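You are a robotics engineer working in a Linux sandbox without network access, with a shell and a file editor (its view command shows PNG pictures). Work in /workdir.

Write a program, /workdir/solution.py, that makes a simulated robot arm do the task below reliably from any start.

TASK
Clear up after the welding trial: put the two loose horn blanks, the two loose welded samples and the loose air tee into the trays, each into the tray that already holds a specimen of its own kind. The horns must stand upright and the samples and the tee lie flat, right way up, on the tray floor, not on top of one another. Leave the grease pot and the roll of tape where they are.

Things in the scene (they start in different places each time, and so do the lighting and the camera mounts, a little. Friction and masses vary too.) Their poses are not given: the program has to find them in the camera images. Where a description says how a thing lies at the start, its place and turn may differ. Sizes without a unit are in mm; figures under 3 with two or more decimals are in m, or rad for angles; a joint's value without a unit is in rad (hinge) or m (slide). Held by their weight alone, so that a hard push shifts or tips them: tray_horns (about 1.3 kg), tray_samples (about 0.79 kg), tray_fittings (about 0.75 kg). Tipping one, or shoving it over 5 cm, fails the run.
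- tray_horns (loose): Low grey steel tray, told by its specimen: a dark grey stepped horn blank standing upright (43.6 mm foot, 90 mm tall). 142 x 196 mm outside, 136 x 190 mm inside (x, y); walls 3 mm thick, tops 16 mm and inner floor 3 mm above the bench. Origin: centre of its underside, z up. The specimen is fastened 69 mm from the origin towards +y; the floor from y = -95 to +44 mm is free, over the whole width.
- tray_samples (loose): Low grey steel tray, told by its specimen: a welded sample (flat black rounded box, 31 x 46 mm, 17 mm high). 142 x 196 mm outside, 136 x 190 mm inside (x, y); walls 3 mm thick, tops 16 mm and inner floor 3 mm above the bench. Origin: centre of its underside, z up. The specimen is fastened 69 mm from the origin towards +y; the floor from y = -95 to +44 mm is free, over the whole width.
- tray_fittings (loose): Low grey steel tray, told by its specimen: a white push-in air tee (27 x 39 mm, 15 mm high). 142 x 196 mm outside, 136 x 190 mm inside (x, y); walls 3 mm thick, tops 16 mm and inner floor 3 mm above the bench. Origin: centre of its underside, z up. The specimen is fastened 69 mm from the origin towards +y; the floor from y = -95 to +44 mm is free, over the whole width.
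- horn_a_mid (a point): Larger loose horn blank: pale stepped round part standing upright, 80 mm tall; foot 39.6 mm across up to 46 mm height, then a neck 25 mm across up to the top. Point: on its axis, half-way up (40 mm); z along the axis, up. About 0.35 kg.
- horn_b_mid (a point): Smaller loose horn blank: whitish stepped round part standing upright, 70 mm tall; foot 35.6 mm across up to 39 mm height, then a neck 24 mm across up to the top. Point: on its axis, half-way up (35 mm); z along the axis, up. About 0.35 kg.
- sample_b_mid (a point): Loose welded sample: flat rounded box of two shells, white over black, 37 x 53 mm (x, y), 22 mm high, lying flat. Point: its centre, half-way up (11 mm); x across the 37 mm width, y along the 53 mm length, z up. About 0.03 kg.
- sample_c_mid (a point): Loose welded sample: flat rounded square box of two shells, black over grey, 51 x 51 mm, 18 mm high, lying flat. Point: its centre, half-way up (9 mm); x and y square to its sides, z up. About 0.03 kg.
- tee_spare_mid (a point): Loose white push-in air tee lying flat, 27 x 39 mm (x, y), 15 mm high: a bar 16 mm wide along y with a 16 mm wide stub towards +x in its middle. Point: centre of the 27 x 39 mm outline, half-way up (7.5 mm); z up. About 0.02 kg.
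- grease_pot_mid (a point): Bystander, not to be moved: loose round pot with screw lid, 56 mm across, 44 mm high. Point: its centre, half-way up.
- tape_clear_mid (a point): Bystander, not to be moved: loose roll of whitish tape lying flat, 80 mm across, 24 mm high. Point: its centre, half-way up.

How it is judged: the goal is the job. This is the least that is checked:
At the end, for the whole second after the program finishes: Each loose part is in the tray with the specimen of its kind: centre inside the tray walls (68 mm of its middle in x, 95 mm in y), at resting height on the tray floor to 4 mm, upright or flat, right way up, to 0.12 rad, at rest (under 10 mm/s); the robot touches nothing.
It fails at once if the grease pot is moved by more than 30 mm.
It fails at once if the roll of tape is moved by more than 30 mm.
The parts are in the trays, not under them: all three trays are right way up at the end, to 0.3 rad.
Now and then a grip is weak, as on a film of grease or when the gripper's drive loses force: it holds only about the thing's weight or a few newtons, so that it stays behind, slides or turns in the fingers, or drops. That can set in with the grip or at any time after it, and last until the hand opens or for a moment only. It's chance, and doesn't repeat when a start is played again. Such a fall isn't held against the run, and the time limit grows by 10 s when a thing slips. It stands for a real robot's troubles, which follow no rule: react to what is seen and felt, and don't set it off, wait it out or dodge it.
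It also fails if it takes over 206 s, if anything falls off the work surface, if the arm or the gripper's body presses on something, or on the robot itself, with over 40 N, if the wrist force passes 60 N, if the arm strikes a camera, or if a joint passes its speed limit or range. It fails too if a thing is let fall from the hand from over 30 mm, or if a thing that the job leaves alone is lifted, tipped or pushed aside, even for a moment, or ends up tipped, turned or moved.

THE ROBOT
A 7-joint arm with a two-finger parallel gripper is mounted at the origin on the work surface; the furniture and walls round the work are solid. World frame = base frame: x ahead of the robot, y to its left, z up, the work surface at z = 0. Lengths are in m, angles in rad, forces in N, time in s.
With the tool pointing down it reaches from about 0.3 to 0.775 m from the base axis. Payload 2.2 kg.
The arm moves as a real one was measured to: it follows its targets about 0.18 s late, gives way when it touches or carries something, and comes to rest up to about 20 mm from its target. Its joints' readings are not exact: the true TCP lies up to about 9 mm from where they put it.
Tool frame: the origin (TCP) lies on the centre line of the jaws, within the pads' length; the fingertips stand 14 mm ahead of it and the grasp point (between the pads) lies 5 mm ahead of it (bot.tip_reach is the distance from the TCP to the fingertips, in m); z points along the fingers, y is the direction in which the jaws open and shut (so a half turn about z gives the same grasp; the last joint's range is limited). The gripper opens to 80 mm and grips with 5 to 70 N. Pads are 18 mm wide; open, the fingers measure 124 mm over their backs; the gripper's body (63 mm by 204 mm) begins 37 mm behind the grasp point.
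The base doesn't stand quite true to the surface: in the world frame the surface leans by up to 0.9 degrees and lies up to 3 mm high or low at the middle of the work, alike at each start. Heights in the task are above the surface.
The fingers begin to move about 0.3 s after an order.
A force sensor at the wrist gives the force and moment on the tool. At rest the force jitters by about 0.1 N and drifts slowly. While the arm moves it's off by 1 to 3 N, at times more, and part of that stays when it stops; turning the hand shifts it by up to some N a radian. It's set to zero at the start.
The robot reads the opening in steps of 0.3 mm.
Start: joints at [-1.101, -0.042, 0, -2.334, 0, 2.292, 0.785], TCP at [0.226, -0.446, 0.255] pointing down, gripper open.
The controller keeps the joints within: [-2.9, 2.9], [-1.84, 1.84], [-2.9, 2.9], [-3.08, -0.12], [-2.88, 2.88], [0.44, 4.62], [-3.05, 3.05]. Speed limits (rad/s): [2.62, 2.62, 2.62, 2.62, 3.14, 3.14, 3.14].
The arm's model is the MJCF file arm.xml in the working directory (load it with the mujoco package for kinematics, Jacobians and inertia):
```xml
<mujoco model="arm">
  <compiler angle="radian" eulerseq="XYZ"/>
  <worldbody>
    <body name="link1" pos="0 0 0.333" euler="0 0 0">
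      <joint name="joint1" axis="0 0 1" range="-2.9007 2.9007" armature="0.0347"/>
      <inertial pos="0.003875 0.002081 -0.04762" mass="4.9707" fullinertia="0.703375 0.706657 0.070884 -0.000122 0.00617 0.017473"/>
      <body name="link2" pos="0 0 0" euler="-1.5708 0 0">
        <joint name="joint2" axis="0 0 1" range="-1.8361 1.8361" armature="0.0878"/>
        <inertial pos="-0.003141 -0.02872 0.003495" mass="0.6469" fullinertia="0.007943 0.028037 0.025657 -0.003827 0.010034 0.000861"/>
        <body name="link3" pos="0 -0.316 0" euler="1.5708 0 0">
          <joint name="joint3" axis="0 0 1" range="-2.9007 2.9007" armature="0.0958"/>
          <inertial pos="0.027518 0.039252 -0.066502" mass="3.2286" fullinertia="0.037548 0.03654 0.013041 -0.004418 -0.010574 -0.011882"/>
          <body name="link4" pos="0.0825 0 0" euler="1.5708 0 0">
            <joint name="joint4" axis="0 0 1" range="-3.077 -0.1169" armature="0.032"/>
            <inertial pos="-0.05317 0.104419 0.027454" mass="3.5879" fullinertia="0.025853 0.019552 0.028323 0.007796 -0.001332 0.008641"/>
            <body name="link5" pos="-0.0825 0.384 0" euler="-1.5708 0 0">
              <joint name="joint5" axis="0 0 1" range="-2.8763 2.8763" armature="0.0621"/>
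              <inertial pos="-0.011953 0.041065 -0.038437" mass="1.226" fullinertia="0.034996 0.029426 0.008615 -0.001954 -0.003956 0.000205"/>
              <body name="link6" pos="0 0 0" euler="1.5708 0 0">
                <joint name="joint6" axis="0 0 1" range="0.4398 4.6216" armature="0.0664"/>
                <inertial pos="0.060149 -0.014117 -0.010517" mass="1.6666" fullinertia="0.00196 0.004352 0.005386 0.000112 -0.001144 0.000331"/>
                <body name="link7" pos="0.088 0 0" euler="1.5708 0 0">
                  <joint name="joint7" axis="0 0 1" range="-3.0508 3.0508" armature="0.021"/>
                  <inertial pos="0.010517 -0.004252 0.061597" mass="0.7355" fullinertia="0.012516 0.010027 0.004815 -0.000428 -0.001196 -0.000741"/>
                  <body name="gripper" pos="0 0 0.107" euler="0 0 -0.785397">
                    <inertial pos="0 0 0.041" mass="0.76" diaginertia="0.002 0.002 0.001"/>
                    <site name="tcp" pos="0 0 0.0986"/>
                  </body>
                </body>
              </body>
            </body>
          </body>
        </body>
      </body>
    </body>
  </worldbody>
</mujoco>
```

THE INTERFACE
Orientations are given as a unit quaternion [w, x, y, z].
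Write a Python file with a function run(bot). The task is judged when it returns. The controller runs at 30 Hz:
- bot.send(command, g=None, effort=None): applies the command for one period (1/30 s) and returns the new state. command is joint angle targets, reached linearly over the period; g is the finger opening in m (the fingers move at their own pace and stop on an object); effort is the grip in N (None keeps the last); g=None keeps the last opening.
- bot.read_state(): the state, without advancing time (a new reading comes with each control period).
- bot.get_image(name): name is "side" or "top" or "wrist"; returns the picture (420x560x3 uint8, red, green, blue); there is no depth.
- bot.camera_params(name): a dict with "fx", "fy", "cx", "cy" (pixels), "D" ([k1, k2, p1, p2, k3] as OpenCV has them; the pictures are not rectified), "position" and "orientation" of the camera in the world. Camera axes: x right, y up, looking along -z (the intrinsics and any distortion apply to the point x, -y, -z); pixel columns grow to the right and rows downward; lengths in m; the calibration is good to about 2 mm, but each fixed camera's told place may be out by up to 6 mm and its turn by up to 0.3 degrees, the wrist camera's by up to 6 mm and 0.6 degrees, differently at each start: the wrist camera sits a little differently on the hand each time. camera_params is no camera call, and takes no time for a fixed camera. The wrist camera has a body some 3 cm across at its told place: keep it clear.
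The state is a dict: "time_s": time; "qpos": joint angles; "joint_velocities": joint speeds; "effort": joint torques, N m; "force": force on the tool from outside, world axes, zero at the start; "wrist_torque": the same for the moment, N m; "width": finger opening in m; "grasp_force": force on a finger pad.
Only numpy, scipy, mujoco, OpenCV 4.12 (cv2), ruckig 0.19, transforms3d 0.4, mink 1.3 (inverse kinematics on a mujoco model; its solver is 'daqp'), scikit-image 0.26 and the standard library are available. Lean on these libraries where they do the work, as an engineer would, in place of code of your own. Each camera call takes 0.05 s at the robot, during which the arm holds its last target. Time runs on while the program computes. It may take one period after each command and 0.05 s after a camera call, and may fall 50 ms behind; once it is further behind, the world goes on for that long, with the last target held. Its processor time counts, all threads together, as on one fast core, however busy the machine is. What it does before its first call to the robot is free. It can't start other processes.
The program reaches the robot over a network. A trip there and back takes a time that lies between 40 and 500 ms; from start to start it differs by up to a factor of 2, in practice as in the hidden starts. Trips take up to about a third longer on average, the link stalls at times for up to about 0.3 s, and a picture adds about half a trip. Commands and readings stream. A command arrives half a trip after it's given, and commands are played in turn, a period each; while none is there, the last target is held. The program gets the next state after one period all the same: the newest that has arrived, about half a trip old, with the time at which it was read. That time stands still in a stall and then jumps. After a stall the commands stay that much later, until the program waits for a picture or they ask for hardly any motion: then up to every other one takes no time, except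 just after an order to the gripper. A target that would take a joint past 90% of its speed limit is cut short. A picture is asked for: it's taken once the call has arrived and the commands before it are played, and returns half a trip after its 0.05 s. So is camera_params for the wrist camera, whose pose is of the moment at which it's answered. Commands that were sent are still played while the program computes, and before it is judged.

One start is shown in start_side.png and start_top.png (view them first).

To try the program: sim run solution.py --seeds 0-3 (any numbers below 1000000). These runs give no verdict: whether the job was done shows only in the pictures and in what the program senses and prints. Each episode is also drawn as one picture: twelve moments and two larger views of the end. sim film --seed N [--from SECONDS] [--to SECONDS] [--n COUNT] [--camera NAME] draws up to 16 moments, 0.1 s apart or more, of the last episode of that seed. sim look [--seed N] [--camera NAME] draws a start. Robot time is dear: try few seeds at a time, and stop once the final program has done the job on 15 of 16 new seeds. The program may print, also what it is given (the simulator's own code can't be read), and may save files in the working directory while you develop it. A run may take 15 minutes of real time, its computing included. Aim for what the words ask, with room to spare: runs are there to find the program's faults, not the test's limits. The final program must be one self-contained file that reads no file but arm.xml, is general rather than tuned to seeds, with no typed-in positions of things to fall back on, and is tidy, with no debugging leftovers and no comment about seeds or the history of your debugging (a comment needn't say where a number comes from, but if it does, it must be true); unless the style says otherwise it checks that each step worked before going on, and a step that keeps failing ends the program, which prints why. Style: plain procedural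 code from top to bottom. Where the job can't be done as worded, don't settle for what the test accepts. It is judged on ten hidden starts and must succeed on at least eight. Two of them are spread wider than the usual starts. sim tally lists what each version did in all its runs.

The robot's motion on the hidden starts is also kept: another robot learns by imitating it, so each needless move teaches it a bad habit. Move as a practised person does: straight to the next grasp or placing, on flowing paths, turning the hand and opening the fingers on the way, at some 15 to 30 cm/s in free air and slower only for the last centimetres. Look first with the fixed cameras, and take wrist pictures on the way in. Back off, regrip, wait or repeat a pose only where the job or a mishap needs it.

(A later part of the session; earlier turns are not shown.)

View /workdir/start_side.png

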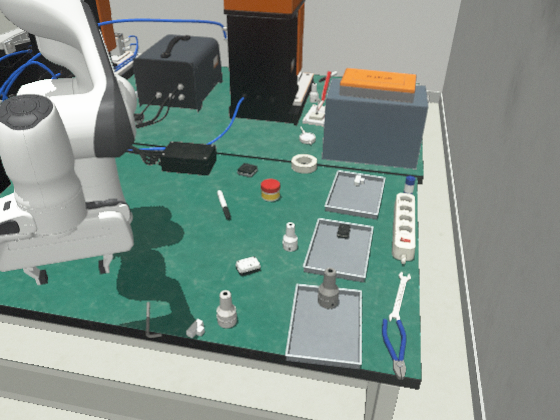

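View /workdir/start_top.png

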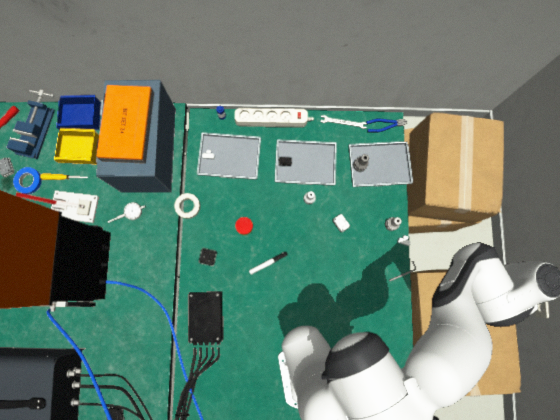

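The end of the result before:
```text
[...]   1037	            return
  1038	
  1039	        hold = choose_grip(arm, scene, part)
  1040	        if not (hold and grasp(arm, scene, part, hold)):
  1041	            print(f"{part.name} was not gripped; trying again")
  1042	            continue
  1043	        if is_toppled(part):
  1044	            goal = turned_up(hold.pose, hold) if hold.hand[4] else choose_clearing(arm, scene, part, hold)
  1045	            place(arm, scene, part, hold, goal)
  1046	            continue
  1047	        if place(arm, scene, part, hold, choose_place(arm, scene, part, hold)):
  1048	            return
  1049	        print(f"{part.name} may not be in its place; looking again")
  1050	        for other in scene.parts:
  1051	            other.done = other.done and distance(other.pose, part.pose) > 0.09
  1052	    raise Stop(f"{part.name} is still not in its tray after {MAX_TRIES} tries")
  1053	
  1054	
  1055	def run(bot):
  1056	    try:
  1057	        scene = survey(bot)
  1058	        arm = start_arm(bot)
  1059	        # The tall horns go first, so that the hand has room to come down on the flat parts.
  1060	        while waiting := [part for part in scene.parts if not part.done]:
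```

```bash
cd /workdir && sed -n 1055,1080p solution.py; cat dev/ed.py; cat dev/t4.py; ls data | tail -30; sim tally
```

```text
def run(bot):
    try:
        scene = survey(bot)
        arm = start_arm(bot)
        # The tall horns go first, so that the hand has room to come down on the flat parts.
        while waiting := [part for part in scene.parts if not part.done]:
            part = min(waiting, key=lambda part: (part.kind.tray != "horns", distance(part.pose, arm.pose)))
            put_away(arm, scene, part)
            part.done = True
        bars, posts, clear = hand_bars(arm.opening), obstacles(scene), arm.pose.copy()
        clear[2] = max(clear[2], needed_height(clear[None], bars, posts)[0] + ROOM)
        follow(arm, [*plan(arm.pose, clear, bars, posts), clear, clear])
        print("All five parts are in their trays.")
    except Stop as reason:
        print("Stopped:", reason)
s=open('/workdir/solution.py').read()
def rep(a,b):
    global s
    assert s.count(a)==1,a; s=s.replace(a,b)
def between(a,b,new):
    global s
    i=s.index(a); j=s.index(b,i) if b else len(s); s=s[:i]+new+s[j:]
def save(): open('/workdir/solution.py','w').write(s)
# replay survey and close-ups of all logged runs
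import sys; sys.path[:0]=['.','dev']
from show import *; import solution as S, io, contextlib
class B:
    def __init__(s,L): s.L=L
    def get_image(s,n): return s.L['fixed'][n][0][0]
    def camera_params(s,n): return s.L['fixed'][n][0][1]
lsa=S.linear_sum_assignment; marg=[]
def spy(c):
    i,j=lsa(c); b=c[i,j].sum(); m=9
    for a,e in zip(i,j):
        d=c.copy(); d[a,e]=99; m=min(m,d[lsa(d)].sum()-b)
    marg.append(round(m,2)); return i,j
S.linear_sum_assignment=spy
rf=S.refine; sc=[]
def spyr(v,sh,p,sp): r=rf(v,sh,p,sp); sc.append((sh is TRAY_SHAPE and v[0].position[2]>1.2,len(v),r[1])); return r
S.refine=spyr
Z={n:[] for n in KINDS}
for f in sorted(glob.glob('data/run_*'))[int(sys.argv[1]):]:
    L=pickle.load(open(f,'rb')); marg.clear(); sc.clear(); s=survey(B(L)); o=L['scene0']
    line=[f[9:12],marg[:],'tray',round(min(x[2] for x in sc if x[0]),2),'part',round(min(x[2] for x in sc if x[1]==2),2),'d',round(max([abs(s.trays[n]-o.trays[n])[:2].max() for n in s.trays]+[abs(a.pose-b.pose)[:2].max() for a,b in zip(s.parts,o.parts)])*1e3,1)]
    seen=set()
    for i,n,g,r in L['meas']:
        if not n or n[0] in seen or r is None: continue
        seen.add(n[0]); v=make_view(*L['shots'][i][:4],WRIST_EDGES)
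        with contextlib.redirect_stdout(io.StringIO()): p=measure(v,KINDS[n[0]],g,.03,0)
        if p is None: line.append('NONE'); continue
        line.append(round(support(v,KINDS[n[0]].shape,p),2)); Z[n[0]].append([p[2]-plane_terms(p[:2])@L['scene'].bench,np.hypot(*(p-r)[:2])] if hasattr(L['scene'],'bench') else [0,0])
    print(*line)
for n in Z: z=np.array(Z[n])*1e3; print(n,z.mean(0),z.std(0),abs(z).max(0))
look_top_9.png
run_000_2377832.pkl
run_001_2375381.pkl
run_002_2391737.pkl
run_003_2239478.pkl
run_004_2142744.pkl
run_005_2388424.pkl
run_006_2220587.pkl
run_007_2397119.pkl
run_008_2131072.pkl
run_009_2269040.pkl
run_010_2150557.pkl
run_011_2118627.pkl
run_012_2188783.pkl
run_013_2138838.pkl
run_014_2138838.pkl
run_015_2379374.pkl
run_016_2188783.pkl
run_017_2138838.pkl
run_018_2379374.pkl
run_019_2117397.pkl
run_020_2176426.pkl
run_021_2138838.pkl
run_022_2117397.pkl
run_023_2347938.pkl
run_024_2379374.pkl
run_025_2347938.pkl
run_026_2176426.pkl
run_027_2087672.pkl
run_028_2192954.pkl
version 1, dev/cap.py: 1 runs, on seeds 0; peak wrist force 0 N, highest fall 0 mm, largest shift of a thing to be left alone 0 mm
version 2, dev/cap.py: 7 runs, on seeds 1-7; peak wrist force 0 N, highest fall 0 mm, largest shift of a thing to be left alone 0 mm
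version 3, dev/exp1.py: 1 runs, on seeds 0; peak wrist force 29 N, highest fall 0 mm, largest shift of a thing to be left alone 0 mm
version 4, dev/exp2.py: 1 runs, on seeds 7; peak wrist force 2 N, highest fall 0 mm, largest shift of a thing to be left alone 0 mm
version 5, dev/logged.py: 1 runs, on seeds 0; peak wrist force 34 N, highest fall 0 mm, largest shift of a thing to be left alone 0 mm
version 6, dev/logged.py: 3 runs, on seeds 1-3; peak wrist force 7 N, highest fall 0 mm, largest shift of a thing to be left alone 0 mm
version 7, dev/logged.py: 8 runs, on seeds 4-11; peak wrist force 10 N, highest fall 0 mm, largest shift of a thing to be left alone 0 mm
version 8, dev/logged.py: 3 runs, on seeds 12-14; peak wrist force 58 N, highest fall 17 mm, largest shift of a thing to be left alone 0 mm
version 9, dev/logged.py: 3 runs, on seeds 12-14; peak wrist force 11 N, highest fall 24 mm, largest shift of a thing to be left alone 0 mm
version 10, dev/logged.py: 4 runs, on seeds 13-16; peak wrist force 28 N, highest fall 28 mm, largest shift of a thing to be left alone 0 mm
version 11, dev/logged.py: 4 runs, on seeds 13-14,16-17; peak wrist force 15 N, highest fall 38 mm, largest shift of a thing to be left alone 0 mm
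version 12, dev/logged.py: 4 runs, on seeds 15,17-19; peak wrist force 13 N, highest fall 51 mm, largest shift of a thing to be left alone 0 mm
The program as it stands hasn't run.
```

```bash
cd /workdir && cp solution.py dev/sol_before_tidy.py && PYTHONPATH=dev python - <<'EOF'
from ed import *
rep("""# For keeping clear of it, it has posts: rows of [x, y, radius, top].
""","""# For keeping clear of it, it has posts: rows of [x, y, radius, top]. Its period is the turn after
# which it looks the same (0 if round), and its tone is its brightness from 0 to 1.
""")
rep("""    posture = mink.PostureTask(MODEL, cost=[0, 0, 0.04, 0, 0.06, 0, 0])
""","""    posture = mink.PostureTask(MODEL, cost=[0, 0, 0.04, 0, 0.06, 0, 0])  # keeps the arm in its upright plane
""")
rep('"""Stop pressing: take the height at which the hand is held up as the wanted one."""','"""Stop pressing: take the place at which the hand is held up as the wanted one."""')
rep("""ROOM = 15 * MM
FUNNEL = 5
REACH = 0.76
YAW_RANGE = (-2.15, 3.7)
""","""ROOM = 15 * MM  # kept free around the hand in passing
FUNNEL = 5  # steepness of a path where it leaves or enters a narrow place
REACH = 0.76
YAW_RANGE = (-2.15, 3.7)  # of the hand, from the bearing of the arm
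""")
between("def profile(distance","def crossing",'''def profile(length, speed, acceleration, end_speed=0.0):
    """Distance covered after each period of a smooth run from rest."""
    if length < 0.1 * MM:
        return np.array([length])
    request, trajectory = ruckig.InputParameter(1), ruckig.Trajectory(1)
    request.target_position, request.target_velocity = [length], [end_speed if length > 5 * MM else 0.0]
    request.max_velocity, request.max_acceleration, request.max_jerk = [speed], [acceleration], [6 * acceleration]
    ruckig.Ruckig(1).calculate(request, trajectory)
    times = np.linspace(0, trajectory.duration, int(np.ceil(trajectory.duration / PERIOD)) + 1)[1:]
    return np.array([trajectory.at_time(time)[0][0] for time in times])


''')
rep("""    length = max(np.hypot(*change[:2]) * (1 + 2.7 * bow ** 2), speed * (abs(change[3]) / 1.5 + abs(change[4]) / 0.8), MM)
""","""    turning_time = abs(change[3]) / 1.5 + abs(change[4]) / 0.8
    length = max(np.hypot(*change[:2]) * (1 + 2.7 * bow ** 2), speed * turning_time, MM)
""")
rep("The first stretch `lift` goes straight up and the last stretch `drop` straight down.","It rises steeply for the first stretch `lift` and sinks steeply for the last stretch `drop`.")
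rep("""FINGER_ROOM = 26 * MM
RELEASE_ROOM = 12 * MM
SAG = 9 * MM
TOUCH = 3.5
EMPTY = 6 * MM
""","""FINGER_ROOM = 26 * MM  # the opening beyond a part's size, for gripping it
RELEASE_ROOM = 12 * MM  # the same for letting it go
SAG = 9 * MM  # how far a part may slide down in the fingers
TOUCH = 3.5  # the rise in force, in N, that tells a part has landed
EMPTY = 6 * MM  # fingers closer than this hold nothing
""")
rep("""    lying = np.array([[radius * np.cos(bearing), radius * np.sin(bearing), 0, bearing + flip]
                      for radius in (0.44, 0.47, 0.50) for bearing in np.arange(-0.4, 0.6, 0.04) for flip in (0, np.pi)])
""","""    choices = itertools.product((0.44, 0.47, 0.50), np.arange(-0.4, 0.6, 0.04), (0, np.pi))
    lying = np.array([[radius * np.cos(bearing), radius * np.sin(bearing), 0, bearing + flip]
                      for radius, bearing, flip in choices])
""")
rep("""    taken = sum(other is not part and box_distance(to_local(tray, other.pose[:2]), TRAY_HALF) < 0 for other in scene.parts)
""","""    taken = sum(is_inside(tray, other.pose) for other in scene.parts if other is not part)
""")
rep("""    best = (0.15 * astray + 2 * MM * np.abs(poses[:, 3] - arm.pose[3]) - np.minimum(room, 14 * MM) + ~reachable).argmin()
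    return poses[best]
""","""    cost = 0.15 * astray + 2 * MM * np.abs(poses[:, 3] - arm.pose[3]) - np.minimum(room, 14 * MM) + ~reachable
    return poses[cost.argmin()]
""")
rep("""    return np.hypot(np.maximum(x, 0), np.maximum(y, 0)) + np.minimum(np.maximum(x, y), 0)
""","""    return np.hypot(np.maximum(x, 0), np.maximum(y, 0)) + np.minimum(np.maximum(x, y), 0)


def is_inside(tray, pose):
    return box_distance(to_local(tray, pose[:2]), TRAY_HALF) < 0
""")
rep("""    return (not is_toppled(part) and box_distance(to_local(tray, part.pose[:2]), TRAY_HALF) < 0
""","""    return (not is_toppled(part) and is_inside(tray, part.pose)
""")
rep("""    if arrived or arm.pose[2] - arm.bot.tip_reach < part.pose[2] + part.kind.posts[:, 3].max() - 3 * MM < arm.pose[2] + 5 * MM:
""","""    below_top = part.pose[2] + part.kind.posts[:, 3].max() - (arm.pose[2] - arm.bot.tip_reach)
    if arrived or 3 * MM < below_top < 22 * MM:
""")
between("def make_way","def put_away",'''def make_way(arm, scene, part):
    """Move the horn that keeps the hand from a part out into the open."""
    near = [other for other in scene.parts
            if other is not part and other.kind.tray == "horns" and distance(other.pose, part.pose) < 0.13]
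    blocker = next((other for other in near if choose_grip(arm, scene, other)), None)
    if not blocker:
        raise Stop(f"the hand cannot get at {part.name}")
    blocker.done = False
    approach(arm, scene, blocker, choose_grip(arm, scene, blocker))
    hold = look(arm, scene, blocker, 30 * MM) and choose_grip(arm, scene, blocker)
    if hold and grasp(arm, scene, blocker, hold):
        place(arm, scene, blocker, hold, choose_clearing(arm, scene, blocker, hold))


''')
rep('''def put_away(arm, scene, part):
''','''def put_away(arm, scene, part):
    """Look at a part, grip it and place it, over again after each mishap, until it is in its tray."""
''')
save()
EOF
awk 'length>120{print FILENAME": "FNR}' solution.py; python -m pyflakes solution.py 2>/dev/null; OMP_NUM_THREADS=1 python dev/fake.py 0 2 3 2>&1 | tail -20
```

```bash
cd /workdir && cat > dev/t_photo.py <<'EOF'
import sys; sys.path[:0]=['.','dev']
from show import *; import solution as S
class B:
    def __init__(s,L,g): s.L=L; s.g=np.array(g)
    def get_image(s,n): return np.clip(s.L['fixed'][n][0][0]*s.g,0,255).astype(np.uint8)
    def camera_params(s,n): return s.L['fixed'][n][0][1]
G={'dark':[.6]*3,'dark.75':[.75]*3,'bright':[1.35]*3,'warm':[1.08,1,.9],'cool':[.92,1,1.08],'warm2':[1.15,1,.85],'cool2':[.85,1,1.15]}
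fs=sorted(glob.glob('data/run_*'))
seen=set()
for f in fs:
    k=f.split('_')[-1]
    if k in seen: continue
    seen.add(k)
    L=pickle.load(open(f,'rb')); o=S.survey(B(L,[1,1,1])); line=[f[9:12]]
    t=L['fixed']['top'][0][0]; tr=o.trays['horns']; px=S.project(o.views['top'],S.to_world(tr,[[0,-.03,0]]))[0].astype(int); line.append(t[px[1],px[0]])
    for n,g in G.items():
        try:
            s=S.survey(B(L,g))
            d=max([abs(s.trays[n]-o.trays[n])[:2].max() for n in s.trays]+[abs(s.trays[n]-o.trays[n])[3]*.1 for n in s.trays]+[abs(a.pose-b.pose)[:2].max() for a,b in zip(s.parts,o.parts)]+[abs(s.bystanders-o.bystanders).max()])*1e3
            line.append(f'{n}:{d:.0f}')
        except S.Stop as e: line.append(f'{n}:STOP({e})')
    print(*line,flush=True)
EOF
OMP_NUM_THREADS=1 python dev/t_photo.py
```

```text
All five parts are in their trays.
T 26.46666666666714 cpu 0.937398279 vmax 0.27803137345201157 qd [0.68 1.34 0.21 1.41 0.21 1.03 1.51]
All five parts are in their trays.
T 28.566666666667246 cpu 0.8850152900000001 vmax 0.2829637017828373 qd [0.53 1.22 0.2  1.34 0.23 0.9  1.15]
All five parts are in their trays.
T 25.6666666666671 cpu 0.84875313 vmax 0.30948534096290337 qd [0.56 1.35 0.21 1.47 0.23 0.94 1.37]
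```

```text
000 [190 202 200] dark:0 dark.75:0 bright:6 warm:1 cool:7 warm2:6 cool2:STOP(the top camera does not show three trays)
001 [166 169 170] dark:0 dark.75:0 bright:4 warm:7 cool:1 warm2:6 cool2:STOP(the top camera does not show three trays)
002 [186 192 198] dark:0 dark.75:0 bright:8 warm:1 cool:2 warm2:2 cool2:STOP(the top camera does not show three trays)
003 [169 185 180] dark:1 dark.75:0 bright:1 warm:1 cool:STOP(the top camera does not show three trays) warm2:1 cool2:STOP(the top camera does not show three trays)
004 [186 185 189] dark:7 dark.75:7 bright:7 warm:1 cool:2 warm2:1 cool2:10
005 [176 187 188] dark:0 dark.75:0 bright:4 warm:1 cool:3 warm2:1 cool2:STOP(the top camera does not show three trays)
006 [174 187 194] dark:4 dark.75:4 bright:7 warm:8 cool:STOP(the top camera does not show three trays) warm2:8 cool2:STOP(the top camera does not show three trays)
007 [199 210 213] dark:1 dark.75:1 bright:1 warm:1 cool:2 warm2:2 cool2:STOP(the top camera does not show three trays)
008 [172 169 163] dark:0 dark.75:0 bright:0 warm:0 cool:1 warm2:3 cool2:1
009 [166 174 172] dark:7 dark.75:7 bright:6 warm:8 cool:3 warm2:8 cool2:STOP(the top camera does not show three trays)
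010 [156 171 174] dark:4 dark.75:0 bright:1 warm:2 cool:STOP(the top camera does not show three trays) warm2:2 cool2:STOP(the top camera does not show three trays)
011 [194 202 208] dark:1 dark.75:0 bright:2 warm:5 cool:2 warm2:5 cool2:STOP(the top camera does not show three trays)
012 [208 213 220] dark:0 dark.75:0 bright:7 warm:2 cool:1 warm2:2 cool2:STOP(the top camera does not show three trays)
013 [178 191 188] dark:0 dark.75:0 bright:0 warm:1 cool:8 warm2:8 cool2:STOP(the top camera does not show three trays)
015 [183 201 199] dark:0 dark.75:0 bright:4 warm:4 cool:STOP(the top camera does not show three trays) warm2:1 cool2:STOP(the top camera does not show three trays)
019 [185 189 194] dark:3 dark.75:0 bright:3 warm:3 cool:7 warm2:1 cool2:STOP(the top camera does not show three trays)
020 [173 194 191] dark:1 dark.75:1 bright:0 warm:0 cool:STOP(the top camera does not show three trays) warm2:1 cool2:STOP(the top camera does not show three trays)
023 [173 183 169] dark:0 dark.75:0 bright:0 warm:2 cool:0 warm2:4 cool2:STOP(the top camera does not show three trays)
027 [174 186 185] dark:4 dark.75:0 bright:3 warm:4 cool:4 warm2:3 cool2:STOP(the top camera does not show three trays)
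028 [169 185 180] dark:0 dark.75:0 bright:1 warm:2 cool:STOP(the top camera does not show three trays) warm2:2 cool2:STOP(the top camera does not show three trays)
```

View /workdir/start_top.png

```bash
cd /workdir && cat > dev/t_tint.py <<'EOF'
import sys; sys.path[:0]=['.','dev']
from show import *; import solution as S
seen=set()
def est(im):
    r,g,b=cv2.split(im[::4,::4].astype(np.float32)); t=(g-r)/(g+r+20)
    br=(r>np.percentile(r,90))&(g<250)
    return round(float(np.median(t[br])),3), round(float(np.median(t[t>.1])),3), round(float((t>.1).mean()),2), int(np.percentile(r,90))
for f in sorted(glob.glob('data/run_*')):
    k=f.split('_')[-1]
    if k in seen: continue
    seen.add(k); L=pickle.load(open(f,'rb'))
    print(f[9:12],est(L['fixed']['top'][0][0]),est(L['fixed']['side'][0][0]),[est(s[0])[:2] for s in L['shots'][:4]])
EOF
python dev/t_tint.py
```

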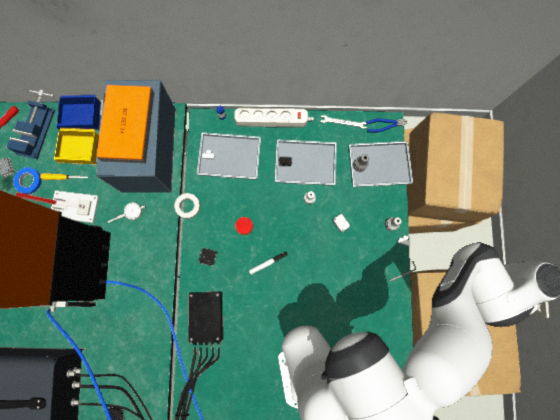

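```text
000 (0.0, 0.379, 0.34, 220) (0.004, 0.292, 0.24, 213) [(0.018, 0.248), (0.027, 0.264), (0.017, 0.259), (0.017, 0.24)]
001 (-0.006, 0.376, 0.34, 221) (-0.006, 0.287, 0.23, 225) [(-0.006, 0.248), (0.005, 0.246), (0.005, 0.237), (-0.397, 0.251)]
002 (-0.002, 0.377, 0.33, 218) (0.0, 0.289, 0.23, 214) [(0.002, 0.248), (0.008, 0.251), (-0.309, 0.238), (0.005, 0.245)]
003 (-0.004, 0.388, 0.33, 212) (0.002, 0.298, 0.23, 224) [(0.002, 0.267), (-0.002, 0.252), (0.002, 0.262), (0.026, 0.251)]
004 (0.002, 0.385, 0.33, 195) (0.002, 0.291, 0.24, 222) [(-0.393, 0.267), (0.002, 0.267), (0.002, 0.253), (0.002, 0.265)]
005 (0.0, 0.401, 0.34, 199) (0.004, 0.29, 0.24, 235) [(0.0, 0.263), (0.0, 0.261), (0.0, 0.269), (0.012, 0.259)]
006 (0.0, 0.384, 0.34, 183) (0.0, 0.308, 0.24, 204) [(0.004, 0.278), (0.03, 0.274), (0.03, 0.278), (0.004, 0.278)]
007 (0.002, 0.404, 0.34, 206) (0.007, 0.28, 0.24, 194) [(0.014, 0.263), (0.015, 0.273), (0.01, 0.257), (0.003, 0.258)]
008 (0.0, 0.38, 0.33, 196) (0.01, 0.264, 0.24, 224) [(-0.002, 0.252), (-0.002, 0.248), (-0.002, 0.243), (-0.011, 0.258)]
009 (-0.006, 0.355, 0.32, 222) (-0.004, 0.242, 0.24, 224) [(-0.003, 0.255), (0.017, 0.253), (0.017, 0.251), (-0.002, 0.261)]
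010 (-0.002, 0.388, 0.33, 219) (0.0, 0.26, 0.24, 218) [(-0.002, 0.266), (0.034, 0.267), (0.032, 0.253), (0.03, 0.25)]
011 (0.0, 0.396, 0.33, 204) (0.002, 0.275, 0.23, 232) [(0.019, 0.25), (0.018, 0.268), (0.018, 0.269), (0.004, 0.255)]
012 (0.0, 0.398, 0.33, 214) (0.002, 0.304, 0.23, 231) [(0.004, 0.271), (0.008, 0.272), (0.004, 0.276), (0.015, 0.282)]
013 (-0.006, 0.367, 0.33, 222) (-0.004, 0.284, 0.24, 212) [(0.0, 0.241), (-0.004, 0.241), (0.009, 0.235), (-0.004, 0.24)]
015 (0.002, 0.369, 0.34, 212) (0.002, 0.296, 0.23, 232) [(0.021, 0.259), (0.021, 0.26), (0.008, 0.245), (0.021, 0.259)]
019 (0.002, 0.404, 0.34, 198) (0.004, 0.3, 0.24, 200) [(0.009, 0.26), (0.008, 0.257), (0.008, 0.266), (0.009, 0.257)]
020 (0.0, 0.373, 0.35, 192) (0.005, 0.306, 0.23, 199) [(0.007, 0.265), (0.007, 0.262), (0.03, 0.264), (0.006, 0.258)]
023 (-0.012, 0.349, 0.35, 201) (-0.013, 0.28, 0.23, 219) [(-0.013, 0.258), (0.004, 0.256), (-0.011, 0.258), (-0.01, 0.267)]
027 (-0.004, 0.376, 0.33, 216) (-0.002, 0.286, 0.23, 224) [(-0.002, 0.245), (-0.002, 0.244), (0.012, 0.233), (0.012, 0.231)]
028 (-0.002, 0.369, 0.32, 221) (0.002, 0.298, 0.24, 204) [(0.002, 0.264), (0.024, 0.269), (0.021, 0.25), (0.0, 0.252)]
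```

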